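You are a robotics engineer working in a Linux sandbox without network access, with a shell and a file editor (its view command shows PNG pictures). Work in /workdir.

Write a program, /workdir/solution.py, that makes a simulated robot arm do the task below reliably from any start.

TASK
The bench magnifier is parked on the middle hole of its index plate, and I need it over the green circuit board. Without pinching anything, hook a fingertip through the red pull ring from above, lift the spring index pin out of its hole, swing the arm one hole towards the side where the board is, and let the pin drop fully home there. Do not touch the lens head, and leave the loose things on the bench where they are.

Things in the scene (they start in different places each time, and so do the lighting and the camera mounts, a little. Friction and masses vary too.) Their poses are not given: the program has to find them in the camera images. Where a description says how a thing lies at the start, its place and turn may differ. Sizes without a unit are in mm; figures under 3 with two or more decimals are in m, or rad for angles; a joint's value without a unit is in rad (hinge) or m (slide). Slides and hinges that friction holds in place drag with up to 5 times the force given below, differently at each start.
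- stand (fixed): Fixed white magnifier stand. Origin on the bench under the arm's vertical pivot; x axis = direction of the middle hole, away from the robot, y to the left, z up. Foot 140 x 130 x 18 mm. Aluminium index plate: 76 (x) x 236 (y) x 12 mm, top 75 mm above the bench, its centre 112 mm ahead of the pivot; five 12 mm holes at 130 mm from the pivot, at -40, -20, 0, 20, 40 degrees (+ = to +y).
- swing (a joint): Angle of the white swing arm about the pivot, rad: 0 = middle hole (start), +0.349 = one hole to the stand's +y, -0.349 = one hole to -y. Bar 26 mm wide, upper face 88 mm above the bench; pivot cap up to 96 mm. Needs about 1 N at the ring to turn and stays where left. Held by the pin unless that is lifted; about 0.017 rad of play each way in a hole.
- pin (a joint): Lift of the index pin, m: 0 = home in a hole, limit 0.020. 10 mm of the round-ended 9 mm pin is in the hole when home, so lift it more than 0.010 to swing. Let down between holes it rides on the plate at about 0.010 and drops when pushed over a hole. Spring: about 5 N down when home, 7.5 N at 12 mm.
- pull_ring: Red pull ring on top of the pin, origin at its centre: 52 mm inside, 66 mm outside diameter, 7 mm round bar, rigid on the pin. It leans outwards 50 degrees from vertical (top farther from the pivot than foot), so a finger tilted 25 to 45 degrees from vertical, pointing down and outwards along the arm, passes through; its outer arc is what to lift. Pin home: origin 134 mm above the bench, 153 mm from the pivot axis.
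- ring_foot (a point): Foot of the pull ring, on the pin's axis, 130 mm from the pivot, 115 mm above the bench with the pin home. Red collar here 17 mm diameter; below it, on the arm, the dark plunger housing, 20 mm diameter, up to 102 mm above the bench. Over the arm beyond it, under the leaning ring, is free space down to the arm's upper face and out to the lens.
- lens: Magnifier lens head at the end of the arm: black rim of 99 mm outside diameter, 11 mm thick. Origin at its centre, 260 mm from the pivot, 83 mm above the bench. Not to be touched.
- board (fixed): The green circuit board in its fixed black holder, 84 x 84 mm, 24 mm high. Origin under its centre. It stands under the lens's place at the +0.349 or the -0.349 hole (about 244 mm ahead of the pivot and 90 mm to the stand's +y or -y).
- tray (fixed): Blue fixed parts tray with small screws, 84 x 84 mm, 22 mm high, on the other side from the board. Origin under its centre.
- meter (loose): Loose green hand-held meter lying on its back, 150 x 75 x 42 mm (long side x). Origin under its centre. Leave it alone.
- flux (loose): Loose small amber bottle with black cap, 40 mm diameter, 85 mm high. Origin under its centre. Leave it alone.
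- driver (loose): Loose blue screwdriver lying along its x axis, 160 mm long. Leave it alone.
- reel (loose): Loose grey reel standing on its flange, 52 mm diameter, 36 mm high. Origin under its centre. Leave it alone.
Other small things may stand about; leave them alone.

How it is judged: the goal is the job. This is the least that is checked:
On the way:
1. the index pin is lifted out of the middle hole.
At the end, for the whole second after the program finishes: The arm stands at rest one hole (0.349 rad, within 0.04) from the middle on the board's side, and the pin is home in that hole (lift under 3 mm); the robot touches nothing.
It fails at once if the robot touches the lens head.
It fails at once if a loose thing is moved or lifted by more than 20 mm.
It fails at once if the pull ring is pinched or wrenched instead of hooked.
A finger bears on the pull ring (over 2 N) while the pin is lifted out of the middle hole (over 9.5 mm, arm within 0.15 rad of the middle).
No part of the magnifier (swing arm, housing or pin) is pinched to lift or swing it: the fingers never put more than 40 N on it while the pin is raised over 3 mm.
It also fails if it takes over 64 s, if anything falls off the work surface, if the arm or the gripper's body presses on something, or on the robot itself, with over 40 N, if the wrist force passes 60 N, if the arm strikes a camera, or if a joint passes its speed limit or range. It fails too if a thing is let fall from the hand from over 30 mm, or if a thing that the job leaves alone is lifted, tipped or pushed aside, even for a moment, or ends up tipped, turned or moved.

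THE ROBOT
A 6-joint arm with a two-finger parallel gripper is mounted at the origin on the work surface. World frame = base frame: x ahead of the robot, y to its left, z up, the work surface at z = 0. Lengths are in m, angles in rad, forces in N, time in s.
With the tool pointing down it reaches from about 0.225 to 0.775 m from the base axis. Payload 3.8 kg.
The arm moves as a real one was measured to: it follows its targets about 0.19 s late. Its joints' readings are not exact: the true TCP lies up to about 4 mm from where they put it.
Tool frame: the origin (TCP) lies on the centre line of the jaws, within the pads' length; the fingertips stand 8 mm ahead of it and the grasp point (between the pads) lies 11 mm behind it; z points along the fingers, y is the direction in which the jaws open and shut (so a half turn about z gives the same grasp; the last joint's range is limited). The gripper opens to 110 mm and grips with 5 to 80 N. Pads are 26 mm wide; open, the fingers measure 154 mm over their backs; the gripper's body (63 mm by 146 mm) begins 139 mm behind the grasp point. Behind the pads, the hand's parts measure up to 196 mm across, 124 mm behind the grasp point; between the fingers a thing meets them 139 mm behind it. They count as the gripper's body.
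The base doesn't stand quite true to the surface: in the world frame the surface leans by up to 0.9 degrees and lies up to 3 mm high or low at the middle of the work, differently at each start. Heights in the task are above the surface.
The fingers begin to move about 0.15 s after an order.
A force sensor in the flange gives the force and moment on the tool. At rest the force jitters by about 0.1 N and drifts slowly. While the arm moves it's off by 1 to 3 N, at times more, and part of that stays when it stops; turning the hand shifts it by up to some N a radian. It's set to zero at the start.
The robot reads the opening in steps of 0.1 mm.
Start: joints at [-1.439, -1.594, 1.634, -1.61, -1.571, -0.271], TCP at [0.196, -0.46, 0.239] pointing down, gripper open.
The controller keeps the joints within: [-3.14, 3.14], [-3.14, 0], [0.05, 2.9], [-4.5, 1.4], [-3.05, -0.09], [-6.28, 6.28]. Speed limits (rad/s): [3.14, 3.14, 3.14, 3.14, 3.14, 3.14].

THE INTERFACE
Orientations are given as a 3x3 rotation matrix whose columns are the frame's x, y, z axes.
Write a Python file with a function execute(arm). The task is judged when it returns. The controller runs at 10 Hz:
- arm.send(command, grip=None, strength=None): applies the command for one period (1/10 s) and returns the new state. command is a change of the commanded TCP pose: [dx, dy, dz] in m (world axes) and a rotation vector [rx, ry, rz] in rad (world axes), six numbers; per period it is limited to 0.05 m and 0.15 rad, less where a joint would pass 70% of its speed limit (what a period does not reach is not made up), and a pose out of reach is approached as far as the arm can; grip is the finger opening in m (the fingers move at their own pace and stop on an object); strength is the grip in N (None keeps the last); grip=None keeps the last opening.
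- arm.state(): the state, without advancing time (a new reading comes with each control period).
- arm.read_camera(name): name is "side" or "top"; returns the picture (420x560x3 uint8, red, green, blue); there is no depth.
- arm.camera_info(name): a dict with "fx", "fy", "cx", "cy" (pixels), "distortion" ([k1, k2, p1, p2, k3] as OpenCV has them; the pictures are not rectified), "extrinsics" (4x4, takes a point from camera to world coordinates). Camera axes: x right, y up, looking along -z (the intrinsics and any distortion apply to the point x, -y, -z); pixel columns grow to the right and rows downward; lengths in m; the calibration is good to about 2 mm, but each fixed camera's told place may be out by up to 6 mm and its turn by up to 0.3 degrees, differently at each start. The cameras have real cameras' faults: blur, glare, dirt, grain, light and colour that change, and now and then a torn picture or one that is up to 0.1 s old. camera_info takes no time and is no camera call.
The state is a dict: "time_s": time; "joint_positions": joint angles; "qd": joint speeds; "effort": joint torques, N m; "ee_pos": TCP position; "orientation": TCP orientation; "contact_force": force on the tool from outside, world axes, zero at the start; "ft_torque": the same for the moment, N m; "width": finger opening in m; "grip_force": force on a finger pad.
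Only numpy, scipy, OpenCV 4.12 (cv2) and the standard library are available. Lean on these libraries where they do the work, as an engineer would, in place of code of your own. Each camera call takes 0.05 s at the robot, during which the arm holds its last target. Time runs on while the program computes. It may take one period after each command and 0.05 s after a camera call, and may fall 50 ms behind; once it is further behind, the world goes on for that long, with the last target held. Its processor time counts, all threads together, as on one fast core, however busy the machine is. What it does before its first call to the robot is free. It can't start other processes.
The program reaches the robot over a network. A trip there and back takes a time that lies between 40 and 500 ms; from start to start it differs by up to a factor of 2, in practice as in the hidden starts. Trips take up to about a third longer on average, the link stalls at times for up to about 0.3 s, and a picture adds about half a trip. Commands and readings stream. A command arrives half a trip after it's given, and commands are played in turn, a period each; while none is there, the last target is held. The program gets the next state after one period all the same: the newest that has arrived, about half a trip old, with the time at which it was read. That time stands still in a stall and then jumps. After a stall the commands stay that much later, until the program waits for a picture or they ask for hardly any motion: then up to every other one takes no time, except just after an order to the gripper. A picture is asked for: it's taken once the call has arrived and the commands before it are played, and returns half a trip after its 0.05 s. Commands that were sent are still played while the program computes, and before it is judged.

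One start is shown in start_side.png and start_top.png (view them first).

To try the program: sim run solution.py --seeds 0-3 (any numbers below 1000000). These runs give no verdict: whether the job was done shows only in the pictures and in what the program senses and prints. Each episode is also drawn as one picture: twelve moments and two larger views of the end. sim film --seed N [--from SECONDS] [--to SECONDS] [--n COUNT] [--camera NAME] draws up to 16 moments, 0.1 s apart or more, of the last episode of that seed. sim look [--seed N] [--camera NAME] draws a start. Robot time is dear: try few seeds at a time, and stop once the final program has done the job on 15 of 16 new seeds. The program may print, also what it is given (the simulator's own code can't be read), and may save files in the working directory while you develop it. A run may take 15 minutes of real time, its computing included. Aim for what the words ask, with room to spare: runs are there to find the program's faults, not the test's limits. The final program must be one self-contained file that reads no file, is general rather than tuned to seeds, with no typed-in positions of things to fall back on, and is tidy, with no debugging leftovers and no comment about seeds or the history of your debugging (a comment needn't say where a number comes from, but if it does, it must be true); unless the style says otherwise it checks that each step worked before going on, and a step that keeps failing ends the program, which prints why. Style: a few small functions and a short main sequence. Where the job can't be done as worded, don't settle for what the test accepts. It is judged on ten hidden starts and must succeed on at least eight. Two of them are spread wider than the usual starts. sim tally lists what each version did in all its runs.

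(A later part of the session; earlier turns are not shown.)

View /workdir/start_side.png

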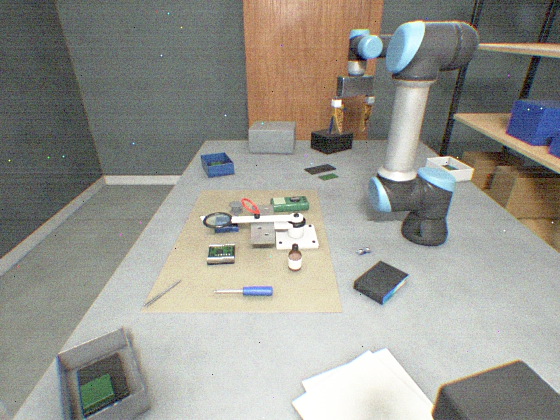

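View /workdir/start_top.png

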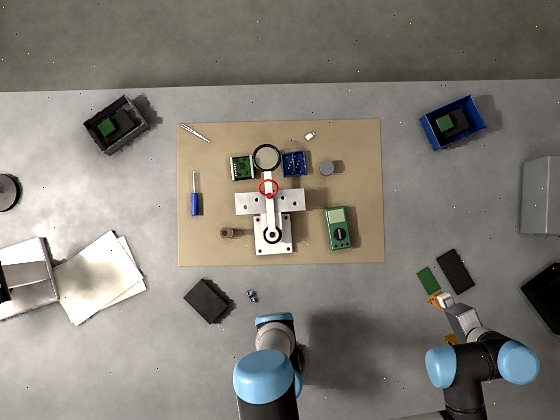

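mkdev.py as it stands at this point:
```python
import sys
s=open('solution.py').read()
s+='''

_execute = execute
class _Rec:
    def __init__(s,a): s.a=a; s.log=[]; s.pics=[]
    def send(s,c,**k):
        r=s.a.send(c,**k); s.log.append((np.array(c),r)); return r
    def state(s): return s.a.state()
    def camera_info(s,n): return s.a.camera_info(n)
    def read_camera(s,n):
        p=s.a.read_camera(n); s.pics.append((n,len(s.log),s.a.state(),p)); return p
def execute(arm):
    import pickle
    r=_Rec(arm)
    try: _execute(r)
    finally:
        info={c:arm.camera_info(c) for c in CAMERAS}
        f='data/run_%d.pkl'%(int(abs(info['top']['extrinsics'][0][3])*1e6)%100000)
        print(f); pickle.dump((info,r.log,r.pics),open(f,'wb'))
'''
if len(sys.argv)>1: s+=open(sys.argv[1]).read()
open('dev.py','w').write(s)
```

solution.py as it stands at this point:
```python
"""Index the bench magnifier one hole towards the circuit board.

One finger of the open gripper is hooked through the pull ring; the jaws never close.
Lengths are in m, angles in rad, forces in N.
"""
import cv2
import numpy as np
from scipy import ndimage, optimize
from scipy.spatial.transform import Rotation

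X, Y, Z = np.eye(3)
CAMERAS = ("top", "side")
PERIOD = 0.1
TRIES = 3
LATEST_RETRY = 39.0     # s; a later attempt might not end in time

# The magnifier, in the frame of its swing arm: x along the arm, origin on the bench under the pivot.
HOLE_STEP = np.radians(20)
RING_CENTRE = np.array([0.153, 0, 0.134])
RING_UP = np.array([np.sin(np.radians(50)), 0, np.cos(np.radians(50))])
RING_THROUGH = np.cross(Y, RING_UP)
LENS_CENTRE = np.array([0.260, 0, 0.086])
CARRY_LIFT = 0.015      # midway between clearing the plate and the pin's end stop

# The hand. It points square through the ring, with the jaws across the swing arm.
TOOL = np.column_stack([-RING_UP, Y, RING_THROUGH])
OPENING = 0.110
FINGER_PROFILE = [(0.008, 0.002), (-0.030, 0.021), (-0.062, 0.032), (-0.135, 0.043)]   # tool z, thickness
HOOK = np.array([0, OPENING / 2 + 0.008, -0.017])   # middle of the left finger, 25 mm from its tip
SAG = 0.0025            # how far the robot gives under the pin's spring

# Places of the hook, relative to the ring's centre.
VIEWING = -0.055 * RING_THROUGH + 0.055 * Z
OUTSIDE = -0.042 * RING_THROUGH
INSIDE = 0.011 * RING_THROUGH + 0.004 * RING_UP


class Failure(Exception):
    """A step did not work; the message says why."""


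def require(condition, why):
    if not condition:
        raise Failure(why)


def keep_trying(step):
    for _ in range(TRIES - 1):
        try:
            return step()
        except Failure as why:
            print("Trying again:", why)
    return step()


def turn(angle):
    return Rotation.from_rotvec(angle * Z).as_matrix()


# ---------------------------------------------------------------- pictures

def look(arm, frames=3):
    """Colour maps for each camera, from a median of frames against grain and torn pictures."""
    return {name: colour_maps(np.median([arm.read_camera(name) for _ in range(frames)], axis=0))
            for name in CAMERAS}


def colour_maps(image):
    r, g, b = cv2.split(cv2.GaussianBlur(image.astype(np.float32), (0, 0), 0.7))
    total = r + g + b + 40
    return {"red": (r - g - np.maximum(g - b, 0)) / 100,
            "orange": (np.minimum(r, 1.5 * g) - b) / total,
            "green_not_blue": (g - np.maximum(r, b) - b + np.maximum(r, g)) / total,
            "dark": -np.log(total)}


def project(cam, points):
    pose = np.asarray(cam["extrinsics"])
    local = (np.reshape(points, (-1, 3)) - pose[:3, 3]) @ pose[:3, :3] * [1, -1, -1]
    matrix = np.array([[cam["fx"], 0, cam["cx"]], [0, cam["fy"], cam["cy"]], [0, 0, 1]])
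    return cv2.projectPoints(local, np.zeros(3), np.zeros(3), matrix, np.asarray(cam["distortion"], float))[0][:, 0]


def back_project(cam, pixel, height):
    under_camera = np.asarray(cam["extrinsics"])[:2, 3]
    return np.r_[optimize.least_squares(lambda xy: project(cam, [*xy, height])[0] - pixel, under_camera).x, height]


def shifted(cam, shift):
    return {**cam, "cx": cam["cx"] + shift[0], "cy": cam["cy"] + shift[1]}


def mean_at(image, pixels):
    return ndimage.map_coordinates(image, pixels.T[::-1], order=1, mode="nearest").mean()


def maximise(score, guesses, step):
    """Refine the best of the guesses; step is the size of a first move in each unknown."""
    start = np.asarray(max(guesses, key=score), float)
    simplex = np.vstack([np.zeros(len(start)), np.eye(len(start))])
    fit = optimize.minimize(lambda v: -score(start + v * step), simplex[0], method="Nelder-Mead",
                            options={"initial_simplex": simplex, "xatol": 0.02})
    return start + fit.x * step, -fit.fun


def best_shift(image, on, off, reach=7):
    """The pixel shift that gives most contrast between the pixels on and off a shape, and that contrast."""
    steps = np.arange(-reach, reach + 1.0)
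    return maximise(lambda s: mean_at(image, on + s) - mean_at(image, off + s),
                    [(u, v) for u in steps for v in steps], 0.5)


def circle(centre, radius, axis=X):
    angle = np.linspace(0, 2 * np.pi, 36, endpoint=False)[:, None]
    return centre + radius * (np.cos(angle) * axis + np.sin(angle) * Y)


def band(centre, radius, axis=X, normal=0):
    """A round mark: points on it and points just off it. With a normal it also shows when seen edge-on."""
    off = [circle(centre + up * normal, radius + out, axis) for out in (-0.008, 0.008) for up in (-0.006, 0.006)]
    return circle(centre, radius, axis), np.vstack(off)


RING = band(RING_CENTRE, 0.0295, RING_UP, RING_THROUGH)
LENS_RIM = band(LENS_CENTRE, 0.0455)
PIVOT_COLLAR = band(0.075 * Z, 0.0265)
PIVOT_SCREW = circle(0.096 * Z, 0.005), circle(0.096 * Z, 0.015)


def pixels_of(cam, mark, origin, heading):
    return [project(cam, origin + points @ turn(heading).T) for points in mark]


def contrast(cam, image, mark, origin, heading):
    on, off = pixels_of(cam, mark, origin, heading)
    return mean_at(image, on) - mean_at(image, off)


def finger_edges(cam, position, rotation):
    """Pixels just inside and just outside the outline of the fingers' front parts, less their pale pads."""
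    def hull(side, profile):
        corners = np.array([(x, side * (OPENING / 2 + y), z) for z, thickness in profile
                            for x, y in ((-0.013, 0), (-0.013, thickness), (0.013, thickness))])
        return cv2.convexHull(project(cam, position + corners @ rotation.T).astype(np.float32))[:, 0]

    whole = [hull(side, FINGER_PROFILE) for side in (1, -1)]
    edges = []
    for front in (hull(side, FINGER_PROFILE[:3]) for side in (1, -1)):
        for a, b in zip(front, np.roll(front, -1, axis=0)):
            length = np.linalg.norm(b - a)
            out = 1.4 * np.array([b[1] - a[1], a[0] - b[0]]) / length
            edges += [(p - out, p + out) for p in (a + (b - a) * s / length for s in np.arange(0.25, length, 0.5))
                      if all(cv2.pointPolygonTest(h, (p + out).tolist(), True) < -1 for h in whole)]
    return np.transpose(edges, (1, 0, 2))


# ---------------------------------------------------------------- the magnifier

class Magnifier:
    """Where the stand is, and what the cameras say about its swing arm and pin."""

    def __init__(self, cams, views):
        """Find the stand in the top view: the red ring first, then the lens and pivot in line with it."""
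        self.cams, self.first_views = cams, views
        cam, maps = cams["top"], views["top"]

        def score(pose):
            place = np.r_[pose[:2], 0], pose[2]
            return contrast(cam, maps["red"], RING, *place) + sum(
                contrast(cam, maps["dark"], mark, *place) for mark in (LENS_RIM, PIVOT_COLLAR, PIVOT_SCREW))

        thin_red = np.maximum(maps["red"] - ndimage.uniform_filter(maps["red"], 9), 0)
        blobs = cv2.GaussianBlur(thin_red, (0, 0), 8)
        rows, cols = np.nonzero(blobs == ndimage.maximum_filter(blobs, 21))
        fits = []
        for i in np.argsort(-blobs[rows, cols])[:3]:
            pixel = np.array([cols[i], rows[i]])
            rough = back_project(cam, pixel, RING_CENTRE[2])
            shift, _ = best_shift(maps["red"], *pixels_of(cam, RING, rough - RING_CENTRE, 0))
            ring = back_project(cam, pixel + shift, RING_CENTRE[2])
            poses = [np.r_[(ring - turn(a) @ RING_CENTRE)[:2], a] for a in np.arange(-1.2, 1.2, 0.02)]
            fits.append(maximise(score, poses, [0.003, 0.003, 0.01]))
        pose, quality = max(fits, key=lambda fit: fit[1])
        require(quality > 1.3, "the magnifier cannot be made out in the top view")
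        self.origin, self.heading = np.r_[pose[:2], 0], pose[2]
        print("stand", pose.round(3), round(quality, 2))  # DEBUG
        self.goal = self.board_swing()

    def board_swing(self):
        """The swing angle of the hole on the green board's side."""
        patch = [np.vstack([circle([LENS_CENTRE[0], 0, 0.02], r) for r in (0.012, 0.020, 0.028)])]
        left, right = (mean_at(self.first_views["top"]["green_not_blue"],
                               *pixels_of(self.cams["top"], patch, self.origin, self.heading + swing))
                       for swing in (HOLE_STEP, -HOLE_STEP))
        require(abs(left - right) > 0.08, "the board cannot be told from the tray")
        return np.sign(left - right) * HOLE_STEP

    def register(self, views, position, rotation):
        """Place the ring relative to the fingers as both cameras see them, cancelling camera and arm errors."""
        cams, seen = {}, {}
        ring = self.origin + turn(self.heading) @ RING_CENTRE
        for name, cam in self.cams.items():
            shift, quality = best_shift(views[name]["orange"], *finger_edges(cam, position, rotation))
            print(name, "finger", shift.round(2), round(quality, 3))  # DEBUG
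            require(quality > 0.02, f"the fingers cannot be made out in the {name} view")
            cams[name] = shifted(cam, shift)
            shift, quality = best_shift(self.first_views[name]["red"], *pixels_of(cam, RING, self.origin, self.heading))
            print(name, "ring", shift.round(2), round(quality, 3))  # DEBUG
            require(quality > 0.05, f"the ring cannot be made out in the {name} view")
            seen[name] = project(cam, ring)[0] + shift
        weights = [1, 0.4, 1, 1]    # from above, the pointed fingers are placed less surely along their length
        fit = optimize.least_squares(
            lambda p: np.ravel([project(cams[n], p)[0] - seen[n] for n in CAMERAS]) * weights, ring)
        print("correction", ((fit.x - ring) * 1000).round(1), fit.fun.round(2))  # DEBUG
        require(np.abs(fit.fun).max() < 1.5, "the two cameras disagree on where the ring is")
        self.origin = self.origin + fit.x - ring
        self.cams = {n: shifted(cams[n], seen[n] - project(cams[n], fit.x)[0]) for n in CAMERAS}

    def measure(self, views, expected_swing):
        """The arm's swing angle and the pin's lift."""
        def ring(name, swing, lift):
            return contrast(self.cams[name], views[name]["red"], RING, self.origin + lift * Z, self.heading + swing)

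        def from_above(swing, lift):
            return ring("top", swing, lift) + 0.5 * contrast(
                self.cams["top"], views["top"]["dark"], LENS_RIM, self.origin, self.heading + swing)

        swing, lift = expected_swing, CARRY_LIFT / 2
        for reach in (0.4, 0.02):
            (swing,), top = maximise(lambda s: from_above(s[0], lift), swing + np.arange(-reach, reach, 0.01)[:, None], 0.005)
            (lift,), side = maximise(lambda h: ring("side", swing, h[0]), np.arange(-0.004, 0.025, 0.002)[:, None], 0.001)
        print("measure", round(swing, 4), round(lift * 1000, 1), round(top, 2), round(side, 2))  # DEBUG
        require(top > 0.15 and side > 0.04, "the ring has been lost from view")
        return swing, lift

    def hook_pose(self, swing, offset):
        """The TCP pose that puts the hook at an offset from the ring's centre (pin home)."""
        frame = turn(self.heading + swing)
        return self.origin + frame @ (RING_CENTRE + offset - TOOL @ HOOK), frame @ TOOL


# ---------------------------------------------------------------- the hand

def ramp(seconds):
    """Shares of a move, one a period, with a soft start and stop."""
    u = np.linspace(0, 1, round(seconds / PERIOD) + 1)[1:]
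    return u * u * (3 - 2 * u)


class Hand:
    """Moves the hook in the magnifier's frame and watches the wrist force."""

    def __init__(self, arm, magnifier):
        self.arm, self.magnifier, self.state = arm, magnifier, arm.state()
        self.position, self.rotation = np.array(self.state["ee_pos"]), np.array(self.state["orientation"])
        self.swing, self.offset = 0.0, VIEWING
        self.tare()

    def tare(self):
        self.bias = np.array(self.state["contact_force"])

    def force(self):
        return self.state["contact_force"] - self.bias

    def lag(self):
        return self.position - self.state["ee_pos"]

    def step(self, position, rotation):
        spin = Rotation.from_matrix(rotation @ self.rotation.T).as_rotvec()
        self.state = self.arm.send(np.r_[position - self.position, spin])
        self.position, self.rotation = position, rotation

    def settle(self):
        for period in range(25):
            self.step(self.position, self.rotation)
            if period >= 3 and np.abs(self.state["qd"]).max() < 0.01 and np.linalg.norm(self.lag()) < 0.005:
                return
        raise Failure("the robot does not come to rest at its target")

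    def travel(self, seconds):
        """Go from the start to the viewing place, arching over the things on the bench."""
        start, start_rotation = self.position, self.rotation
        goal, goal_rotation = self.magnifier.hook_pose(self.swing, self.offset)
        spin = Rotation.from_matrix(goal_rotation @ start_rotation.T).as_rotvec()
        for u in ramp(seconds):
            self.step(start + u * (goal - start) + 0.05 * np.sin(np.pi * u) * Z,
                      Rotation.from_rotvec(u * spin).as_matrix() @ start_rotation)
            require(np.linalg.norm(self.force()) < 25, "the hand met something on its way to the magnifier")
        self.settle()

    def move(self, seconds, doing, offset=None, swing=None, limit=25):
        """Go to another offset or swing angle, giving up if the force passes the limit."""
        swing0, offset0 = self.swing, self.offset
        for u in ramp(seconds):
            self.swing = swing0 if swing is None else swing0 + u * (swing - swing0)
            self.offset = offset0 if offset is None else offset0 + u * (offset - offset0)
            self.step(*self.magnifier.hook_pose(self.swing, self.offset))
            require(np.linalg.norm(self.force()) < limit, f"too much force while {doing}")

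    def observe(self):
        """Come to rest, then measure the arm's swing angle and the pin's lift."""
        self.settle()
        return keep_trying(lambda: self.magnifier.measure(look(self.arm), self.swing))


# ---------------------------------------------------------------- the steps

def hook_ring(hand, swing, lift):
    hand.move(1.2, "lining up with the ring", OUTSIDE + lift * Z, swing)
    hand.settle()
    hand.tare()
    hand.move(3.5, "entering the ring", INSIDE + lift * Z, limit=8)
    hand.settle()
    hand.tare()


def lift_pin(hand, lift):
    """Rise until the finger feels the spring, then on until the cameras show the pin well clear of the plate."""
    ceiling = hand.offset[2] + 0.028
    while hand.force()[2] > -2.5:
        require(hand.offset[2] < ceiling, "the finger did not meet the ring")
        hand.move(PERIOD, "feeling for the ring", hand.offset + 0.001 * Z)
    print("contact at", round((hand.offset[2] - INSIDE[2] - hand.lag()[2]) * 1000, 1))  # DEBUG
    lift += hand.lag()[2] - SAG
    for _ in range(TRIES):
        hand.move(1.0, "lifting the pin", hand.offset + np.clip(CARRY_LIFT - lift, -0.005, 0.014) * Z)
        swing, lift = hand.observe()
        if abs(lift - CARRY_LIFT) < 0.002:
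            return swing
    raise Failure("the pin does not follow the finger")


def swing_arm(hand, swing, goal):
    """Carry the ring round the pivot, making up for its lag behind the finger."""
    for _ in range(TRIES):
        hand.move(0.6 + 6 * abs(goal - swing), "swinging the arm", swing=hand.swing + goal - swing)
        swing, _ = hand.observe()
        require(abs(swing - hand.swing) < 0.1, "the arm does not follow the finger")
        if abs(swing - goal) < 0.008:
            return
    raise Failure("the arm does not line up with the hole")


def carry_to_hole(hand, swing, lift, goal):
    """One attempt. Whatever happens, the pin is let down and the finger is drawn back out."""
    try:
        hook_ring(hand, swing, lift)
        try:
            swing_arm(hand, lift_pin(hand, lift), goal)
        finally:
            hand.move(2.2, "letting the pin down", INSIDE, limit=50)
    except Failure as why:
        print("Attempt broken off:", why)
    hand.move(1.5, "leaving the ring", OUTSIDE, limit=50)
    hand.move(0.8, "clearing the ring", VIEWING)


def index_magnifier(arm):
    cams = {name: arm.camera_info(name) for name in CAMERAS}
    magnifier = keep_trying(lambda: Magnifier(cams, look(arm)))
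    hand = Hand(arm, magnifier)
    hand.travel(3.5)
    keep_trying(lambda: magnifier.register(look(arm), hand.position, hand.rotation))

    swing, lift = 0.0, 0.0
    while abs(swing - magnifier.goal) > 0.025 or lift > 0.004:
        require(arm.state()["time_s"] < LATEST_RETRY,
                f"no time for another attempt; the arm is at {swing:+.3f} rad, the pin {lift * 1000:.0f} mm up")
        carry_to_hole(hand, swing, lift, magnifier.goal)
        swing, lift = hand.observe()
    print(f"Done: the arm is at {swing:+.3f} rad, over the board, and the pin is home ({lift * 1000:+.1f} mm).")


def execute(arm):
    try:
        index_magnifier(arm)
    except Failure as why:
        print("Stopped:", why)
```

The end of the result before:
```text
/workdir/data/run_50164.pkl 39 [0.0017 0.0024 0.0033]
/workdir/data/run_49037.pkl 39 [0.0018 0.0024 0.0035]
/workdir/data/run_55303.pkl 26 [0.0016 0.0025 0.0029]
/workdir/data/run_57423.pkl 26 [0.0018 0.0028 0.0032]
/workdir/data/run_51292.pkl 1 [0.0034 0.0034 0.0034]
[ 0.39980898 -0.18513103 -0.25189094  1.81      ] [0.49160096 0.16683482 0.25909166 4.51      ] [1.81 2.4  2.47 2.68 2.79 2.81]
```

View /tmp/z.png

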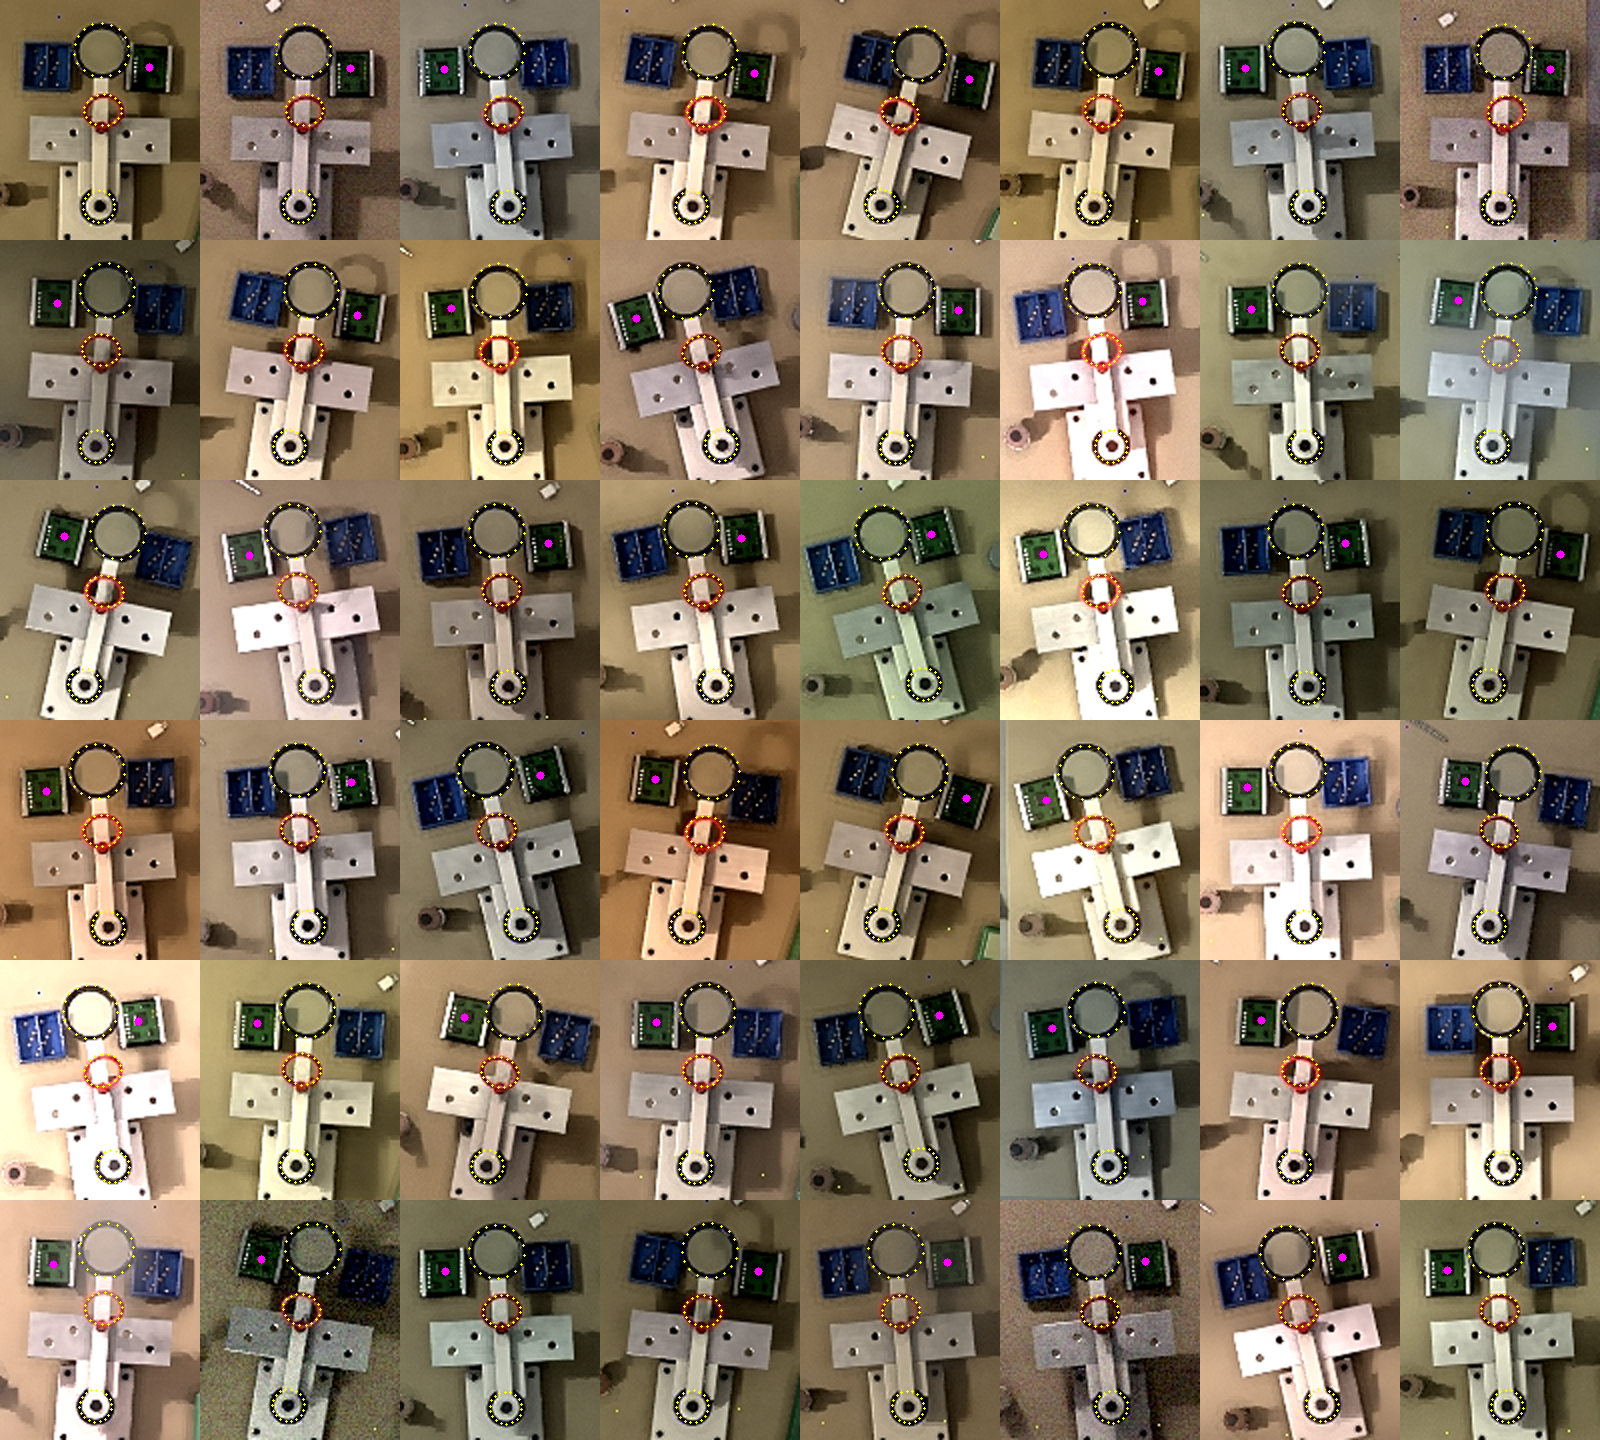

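```bash
cd /workdir; sed -i 's/np.argsort(-blobs\[rows, cols\])\[:3\]/np.argsort(-blobs[rows, cols])[:5]/' solution.py
python3 mkdev.py; sim run dev.py --seeds 39,65
cat > /tmp/inj.py <<'E'

_carry=carry_to_hole;_n=[0]
def carry_to_hole(hand,swing,lift,goal):
    _n[0]+=1;print('attempt',_n[0],hand.state['time_s'])
    _carry(hand,swing,lift,goal*(0.7 if _n[0]==1 else 1))
E
python3 mkdev.py /tmp/inj.py; sim run dev.py --seeds 56
cat > /tmp/inj.py <<'E'

_carry=carry_to_hole;_n=[0]
def carry_to_hole(hand,swing,lift,goal):
    _n[0]+=1;print('attempt',_n[0],hand.state['time_s']);m=hand.magnifier;o=m.origin
    if _n[0]==1: m.origin=o+turn(m.heading)@RING_UP*0.02
    _carry(hand,swing,lift,goal);m.origin=o
E
python3 mkdev.py /tmp/inj.py; sim run dev.py --seeds 64
```

```text
seed 39: ran (32.42 s, 0.74 s of it while the program computed)
  peaks (forces smoothed over 0.04 s; joint_speed as a share of its limit): {'wrist_N': 9.88, 'joint_speed': 0.21}
  printed:
    stand [ 0.416  0.055 -0.099] 2.93
    top finger [ 1.11 -0.79] 0.032
    top ring [-0.13  0.08] 0.173
    side finger [-1.08 -1.56] 0.156
    side ring [-0.78 -0.93] 0.427
    correction [-1.5  4.  -0.1] [-0.   -0.16  0.06  0.  ]
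    contact at 13.9
    measure -0.0025 13.5 0.43 0.31
    measure 0.3424 14.1 0.36 0.29
    measure 0.3431 0.2 0.4 0.36
    Done: the arm is at +0.343 rad, over the board, and the pin is home (+0.2 mm).
    data/run_35965.pkl
seed 65: ran (28.45 s, 0.62 s of it while the program computed)
  peaks (forces smoothed over 0.04 s; joint_speed as a share of its limit): {'wrist_N': 12.12, 'joint_speed': 0.21}
  printed:
    stand [ 0.444  0.054 -0.133] 4.48
    top finger [ 0.63 -2.  ] 0.121
    top ring [-0.33  0.2 ] 0.44
    side finger [ 1.37 -0.73] 0.176
    side ring [2.35 0.57] 0.494
    correction [-4.1  3.1 -3.2] [-0.   -0.34  0.14  0.01]
    contact at 12.8
    measure -0.0038 13.6 0.71 0.31
    measure 0.3437 13.5 0.69 0.34
    measure 0.3452 -0.1 0.76 0.43
    Done: the arm is at +0.345 rad, over the board, and the pin is home (-0.1 mm).
    data/run_64576.pkl
seed 39 drawn, picture: /workdir/pics/film_11_39.png
seed 65 drawn, picture: /workdir/pics/film_11_65.png
2 run
seed 56: ran (47.85 s, 0.9 s of it while the program computed)
  peaks (forces smoothed over 0.04 s; joint_speed as a share of its limit): {'wrist_N': 9.45, 'joint_speed': 0.15}
  printed:
    stand [ 0.462 -0.175  0.118] 3.03
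    top finger [ 2.75 -1.12] 0.141
    top ring [-0.08 -0.03] 0.679
    side finger [0.95 0.51] 0.167
    side ring [2.09 1.67] 0.327
    correction [-4.7  9.3 -0.7] [ 0.01  0.18 -0.08 -0.01]
    attempt 1 5.4917
    contact at 16.4
    measure -0.0001 14.4 0.77 0.25
    measure -0.2477 13.6 0.77 0.29
    measure -0.2475 9.6 0.94 0.36
    attempt 2 25.975
    contact at 26.4
    measure -0.2477 15.0 0.77 0.28
    measure -0.3456 15.1 0.71 0.3
    measure -0.3484 0.3 0.88 0.35
    Done: the arm is at -0.348 rad, over the board, and the pin is home (+0.3 mm).
    data/run_72657.pkl
seed 56 drawn, picture: /workdir/pics/film_12_56.png
1 run
seed 64: ran (12.13 s, 0.57 s of it while the program computed)
  peaks (forces smoothed over 0.04 s; joint_speed as a share of its limit): {'wrist_N': 51.26, 'joint_speed': 0.19}
  printed:
    stand [ 0.494 -0.058 -0.096] 3.34
    top finger [ 0.32 -2.17] 0.09
    top ring [-0.22 -0.15] 0.423
    side finger [ 1.08 -0.67] 0.171
    side ring [2.66 0.93] 0.431
    correction [-5.6  1.7 -5.3] [-0. -0.  0.  0.]
    attempt 1 5.7667
    Attempt broken off: too much force while entering the ring
    Stopped: too much force while leaving the ring
    data/run_77186.pkl
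seed 64 drawn, picture: /workdir/pics/film_13_64.png
1 run
```

```bash
cd /workdir; python3 - <<'E'
import pickle,numpy as np
np.set_printoptions(precision=1,suppress=True)
info,log,pics=pickle.load(open('data/run_77186.pkl','rb'))
C=np.cumsum([l[0][:3] for l in log],0)+log[0][1]['ee_pos']
for i in range(len(log)-14,len(log)):
    s=log[i][1];R=s['orientation'];print(round(s['time_s'],2),(log[i][0][:3]@R*1000),(C[i]-s['ee_pos'])@R*1000,s['contact_force']@R)
E
```

```text
9.43 [-0.1  0.   1.5] [-0.3 -0.   3.8] [ 2.  -1.  -0.2]
9.53 [-0.1  0.   1.7] [-0.3  0.   4.2] [ 1.9 -0.7  0.2]
9.62 [-0.1  0.   1.8] [-0.3 -0.   4.7] [ 1.9 -0.8 -0.2]
9.72 [-0.1  0.   1.9] [-0.4  0.   5.1] [ 1.6 -0.6 -0.2]
9.83 [-0.2  0.   2. ] [-0.4 -0.   5.3] [ 2.  -0.9  0.2]
9.93 [-0.2  0.   2.1] [-0.4  0.   5.7] [ 1.5 -0.5 -0.1]
10.02 [-0.2  0.   2.2] [-0.4  0.   6.1] [ 1.9 -0.5 -0.2]
10.13 [-0.2  0.   2.2] [-0.4  0.   6. ] [ 2.1 -1.3 -1.9]
10.24 [-0.2  0.   2.2] [-0.3 -0.   6.1] [ 2.4 -0.9 -4.1]
10.33 [-0.2  0.   2.3] [-0.1 -0.   6.4] [ 2.4 -1.6 -7.3]
10.43 [-0.2  0.   2.3] [0.  0.1 6.9] [  3.2  -2.5 -11.5]
10.53 [ 0.  -0.  -0.4] [1.  0.8 4.6] [  7.1  -7.  -31.9]
10.63 [ 0.1 -0.  -1. ] [1.5 0.9 1.9] [ 10.7  -6.5 -44.7]
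10.72 [ 0.1 -0.  -1.5] [ 1.8  0.9 -0.3] [ 12.1  -6.9 -49.8]
```

```bash
cd /workdir; python3 - <<'E'
s=open('solution.py').read()
def rep(a,b):
    global s
    assert s.count(a)==1,a
    s=s.replace(a,b)
rep('''    """Shares of a move, one a period, with a soft start and stop."""
    u = np.linspace(0, 1, round(seconds / PERIOD) + 1)[1:]
    return u * u * (3 - 2 * u)
''','''    """Shares of a move, one a period: steady speed, with half a second to start and to stop."""
    count = np.arange(1, round(seconds / PERIOD) + 1)
    speed = np.minimum(np.minimum(count, count[::-1]), 5)
    return np.cumsum(speed) / speed.sum()
''')
a=s.index('    def move(self');b=s.index('    def observe')
s=s[:a]+'''    def place(self, swing, offset):
        self.swing, self.offset = swing, offset
        self.step(*self.magnifier.hook_pose(swing, offset))

    def move(self, seconds, doing, offset=None, swing=None, limit=25):
        """Go to another offset or swing angle; back off and give up if the force passes the limit."""
        swing_by = 0 if swing is None else swing - self.swing
        move_by = 0 if offset is None else offset - self.offset
        path = [(self.swing + u * swing_by, self.offset + u * move_by) for u in ramp(seconds)]
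        for i, place in enumerate(path):
            self.place(*place)
            if np.linalg.norm(self.force()) > limit:
                self.place(*path[max(i - 7, 0)])
                raise Failure(f"too much force while {doing}")

'''+s[b:]
rep('hand.move(3.5, "entering the ring", INSIDE + lift * Z, limit=8)','hand.move(4.2, "entering the ring", INSIDE + lift * Z, limit=6)')
rep('INSIDE, limit=50)','INSIDE, limit=np.inf)')
rep('OUTSIDE, limit=50)','OUTSIDE, limit=np.inf)')
open('solution.py','w').write(s)
E
python3 mkdev.py /tmp/inj.py; sim run dev.py --seeds 64;  python3 /tmp/plot.py data/run_77186.pkl
```

View /tmp/z.png

```text
seed 64: ran (39.85 s, 0.78 s of it while the program computed)
  peaks (forces smoothed over 0.04 s; joint_speed as a share of its limit): {'wrist_N': 12.16, 'joint_speed': 0.17}
  printed:
    stand [ 0.494 -0.058 -0.096] 3.34
    top finger [ 0.34 -2.19] 0.089
    top ring [-0.22 -0.15] 0.423
    side finger [ 1.08 -0.67] 0.171
    side ring [2.66 0.93] 0.431
    correction [-5.7  1.7 -5.2] [-0. -0.  0.  0.]
    attempt 1 5.7667
    Attempt broken off: too much force while entering the ring
    measure 0.0051 0.0 0.37 0.41
    attempt 2 13.6167
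    contact at 14.6
    measure 0.0023 14.9 0.31 0.31
    measure 0.3398 15.3 0.41 0.32
    measure 0.3524 15.4 0.44 0.28
    measure 0.3524 0.4 0.53 0.36
    Done: the arm is at +0.352 rad, over the board, and the pin is home (+0.4 mm).
    data/run_77186.pkl
seed 64 drawn, picture: /workdir/pics/film_14_64.png
1 run
```

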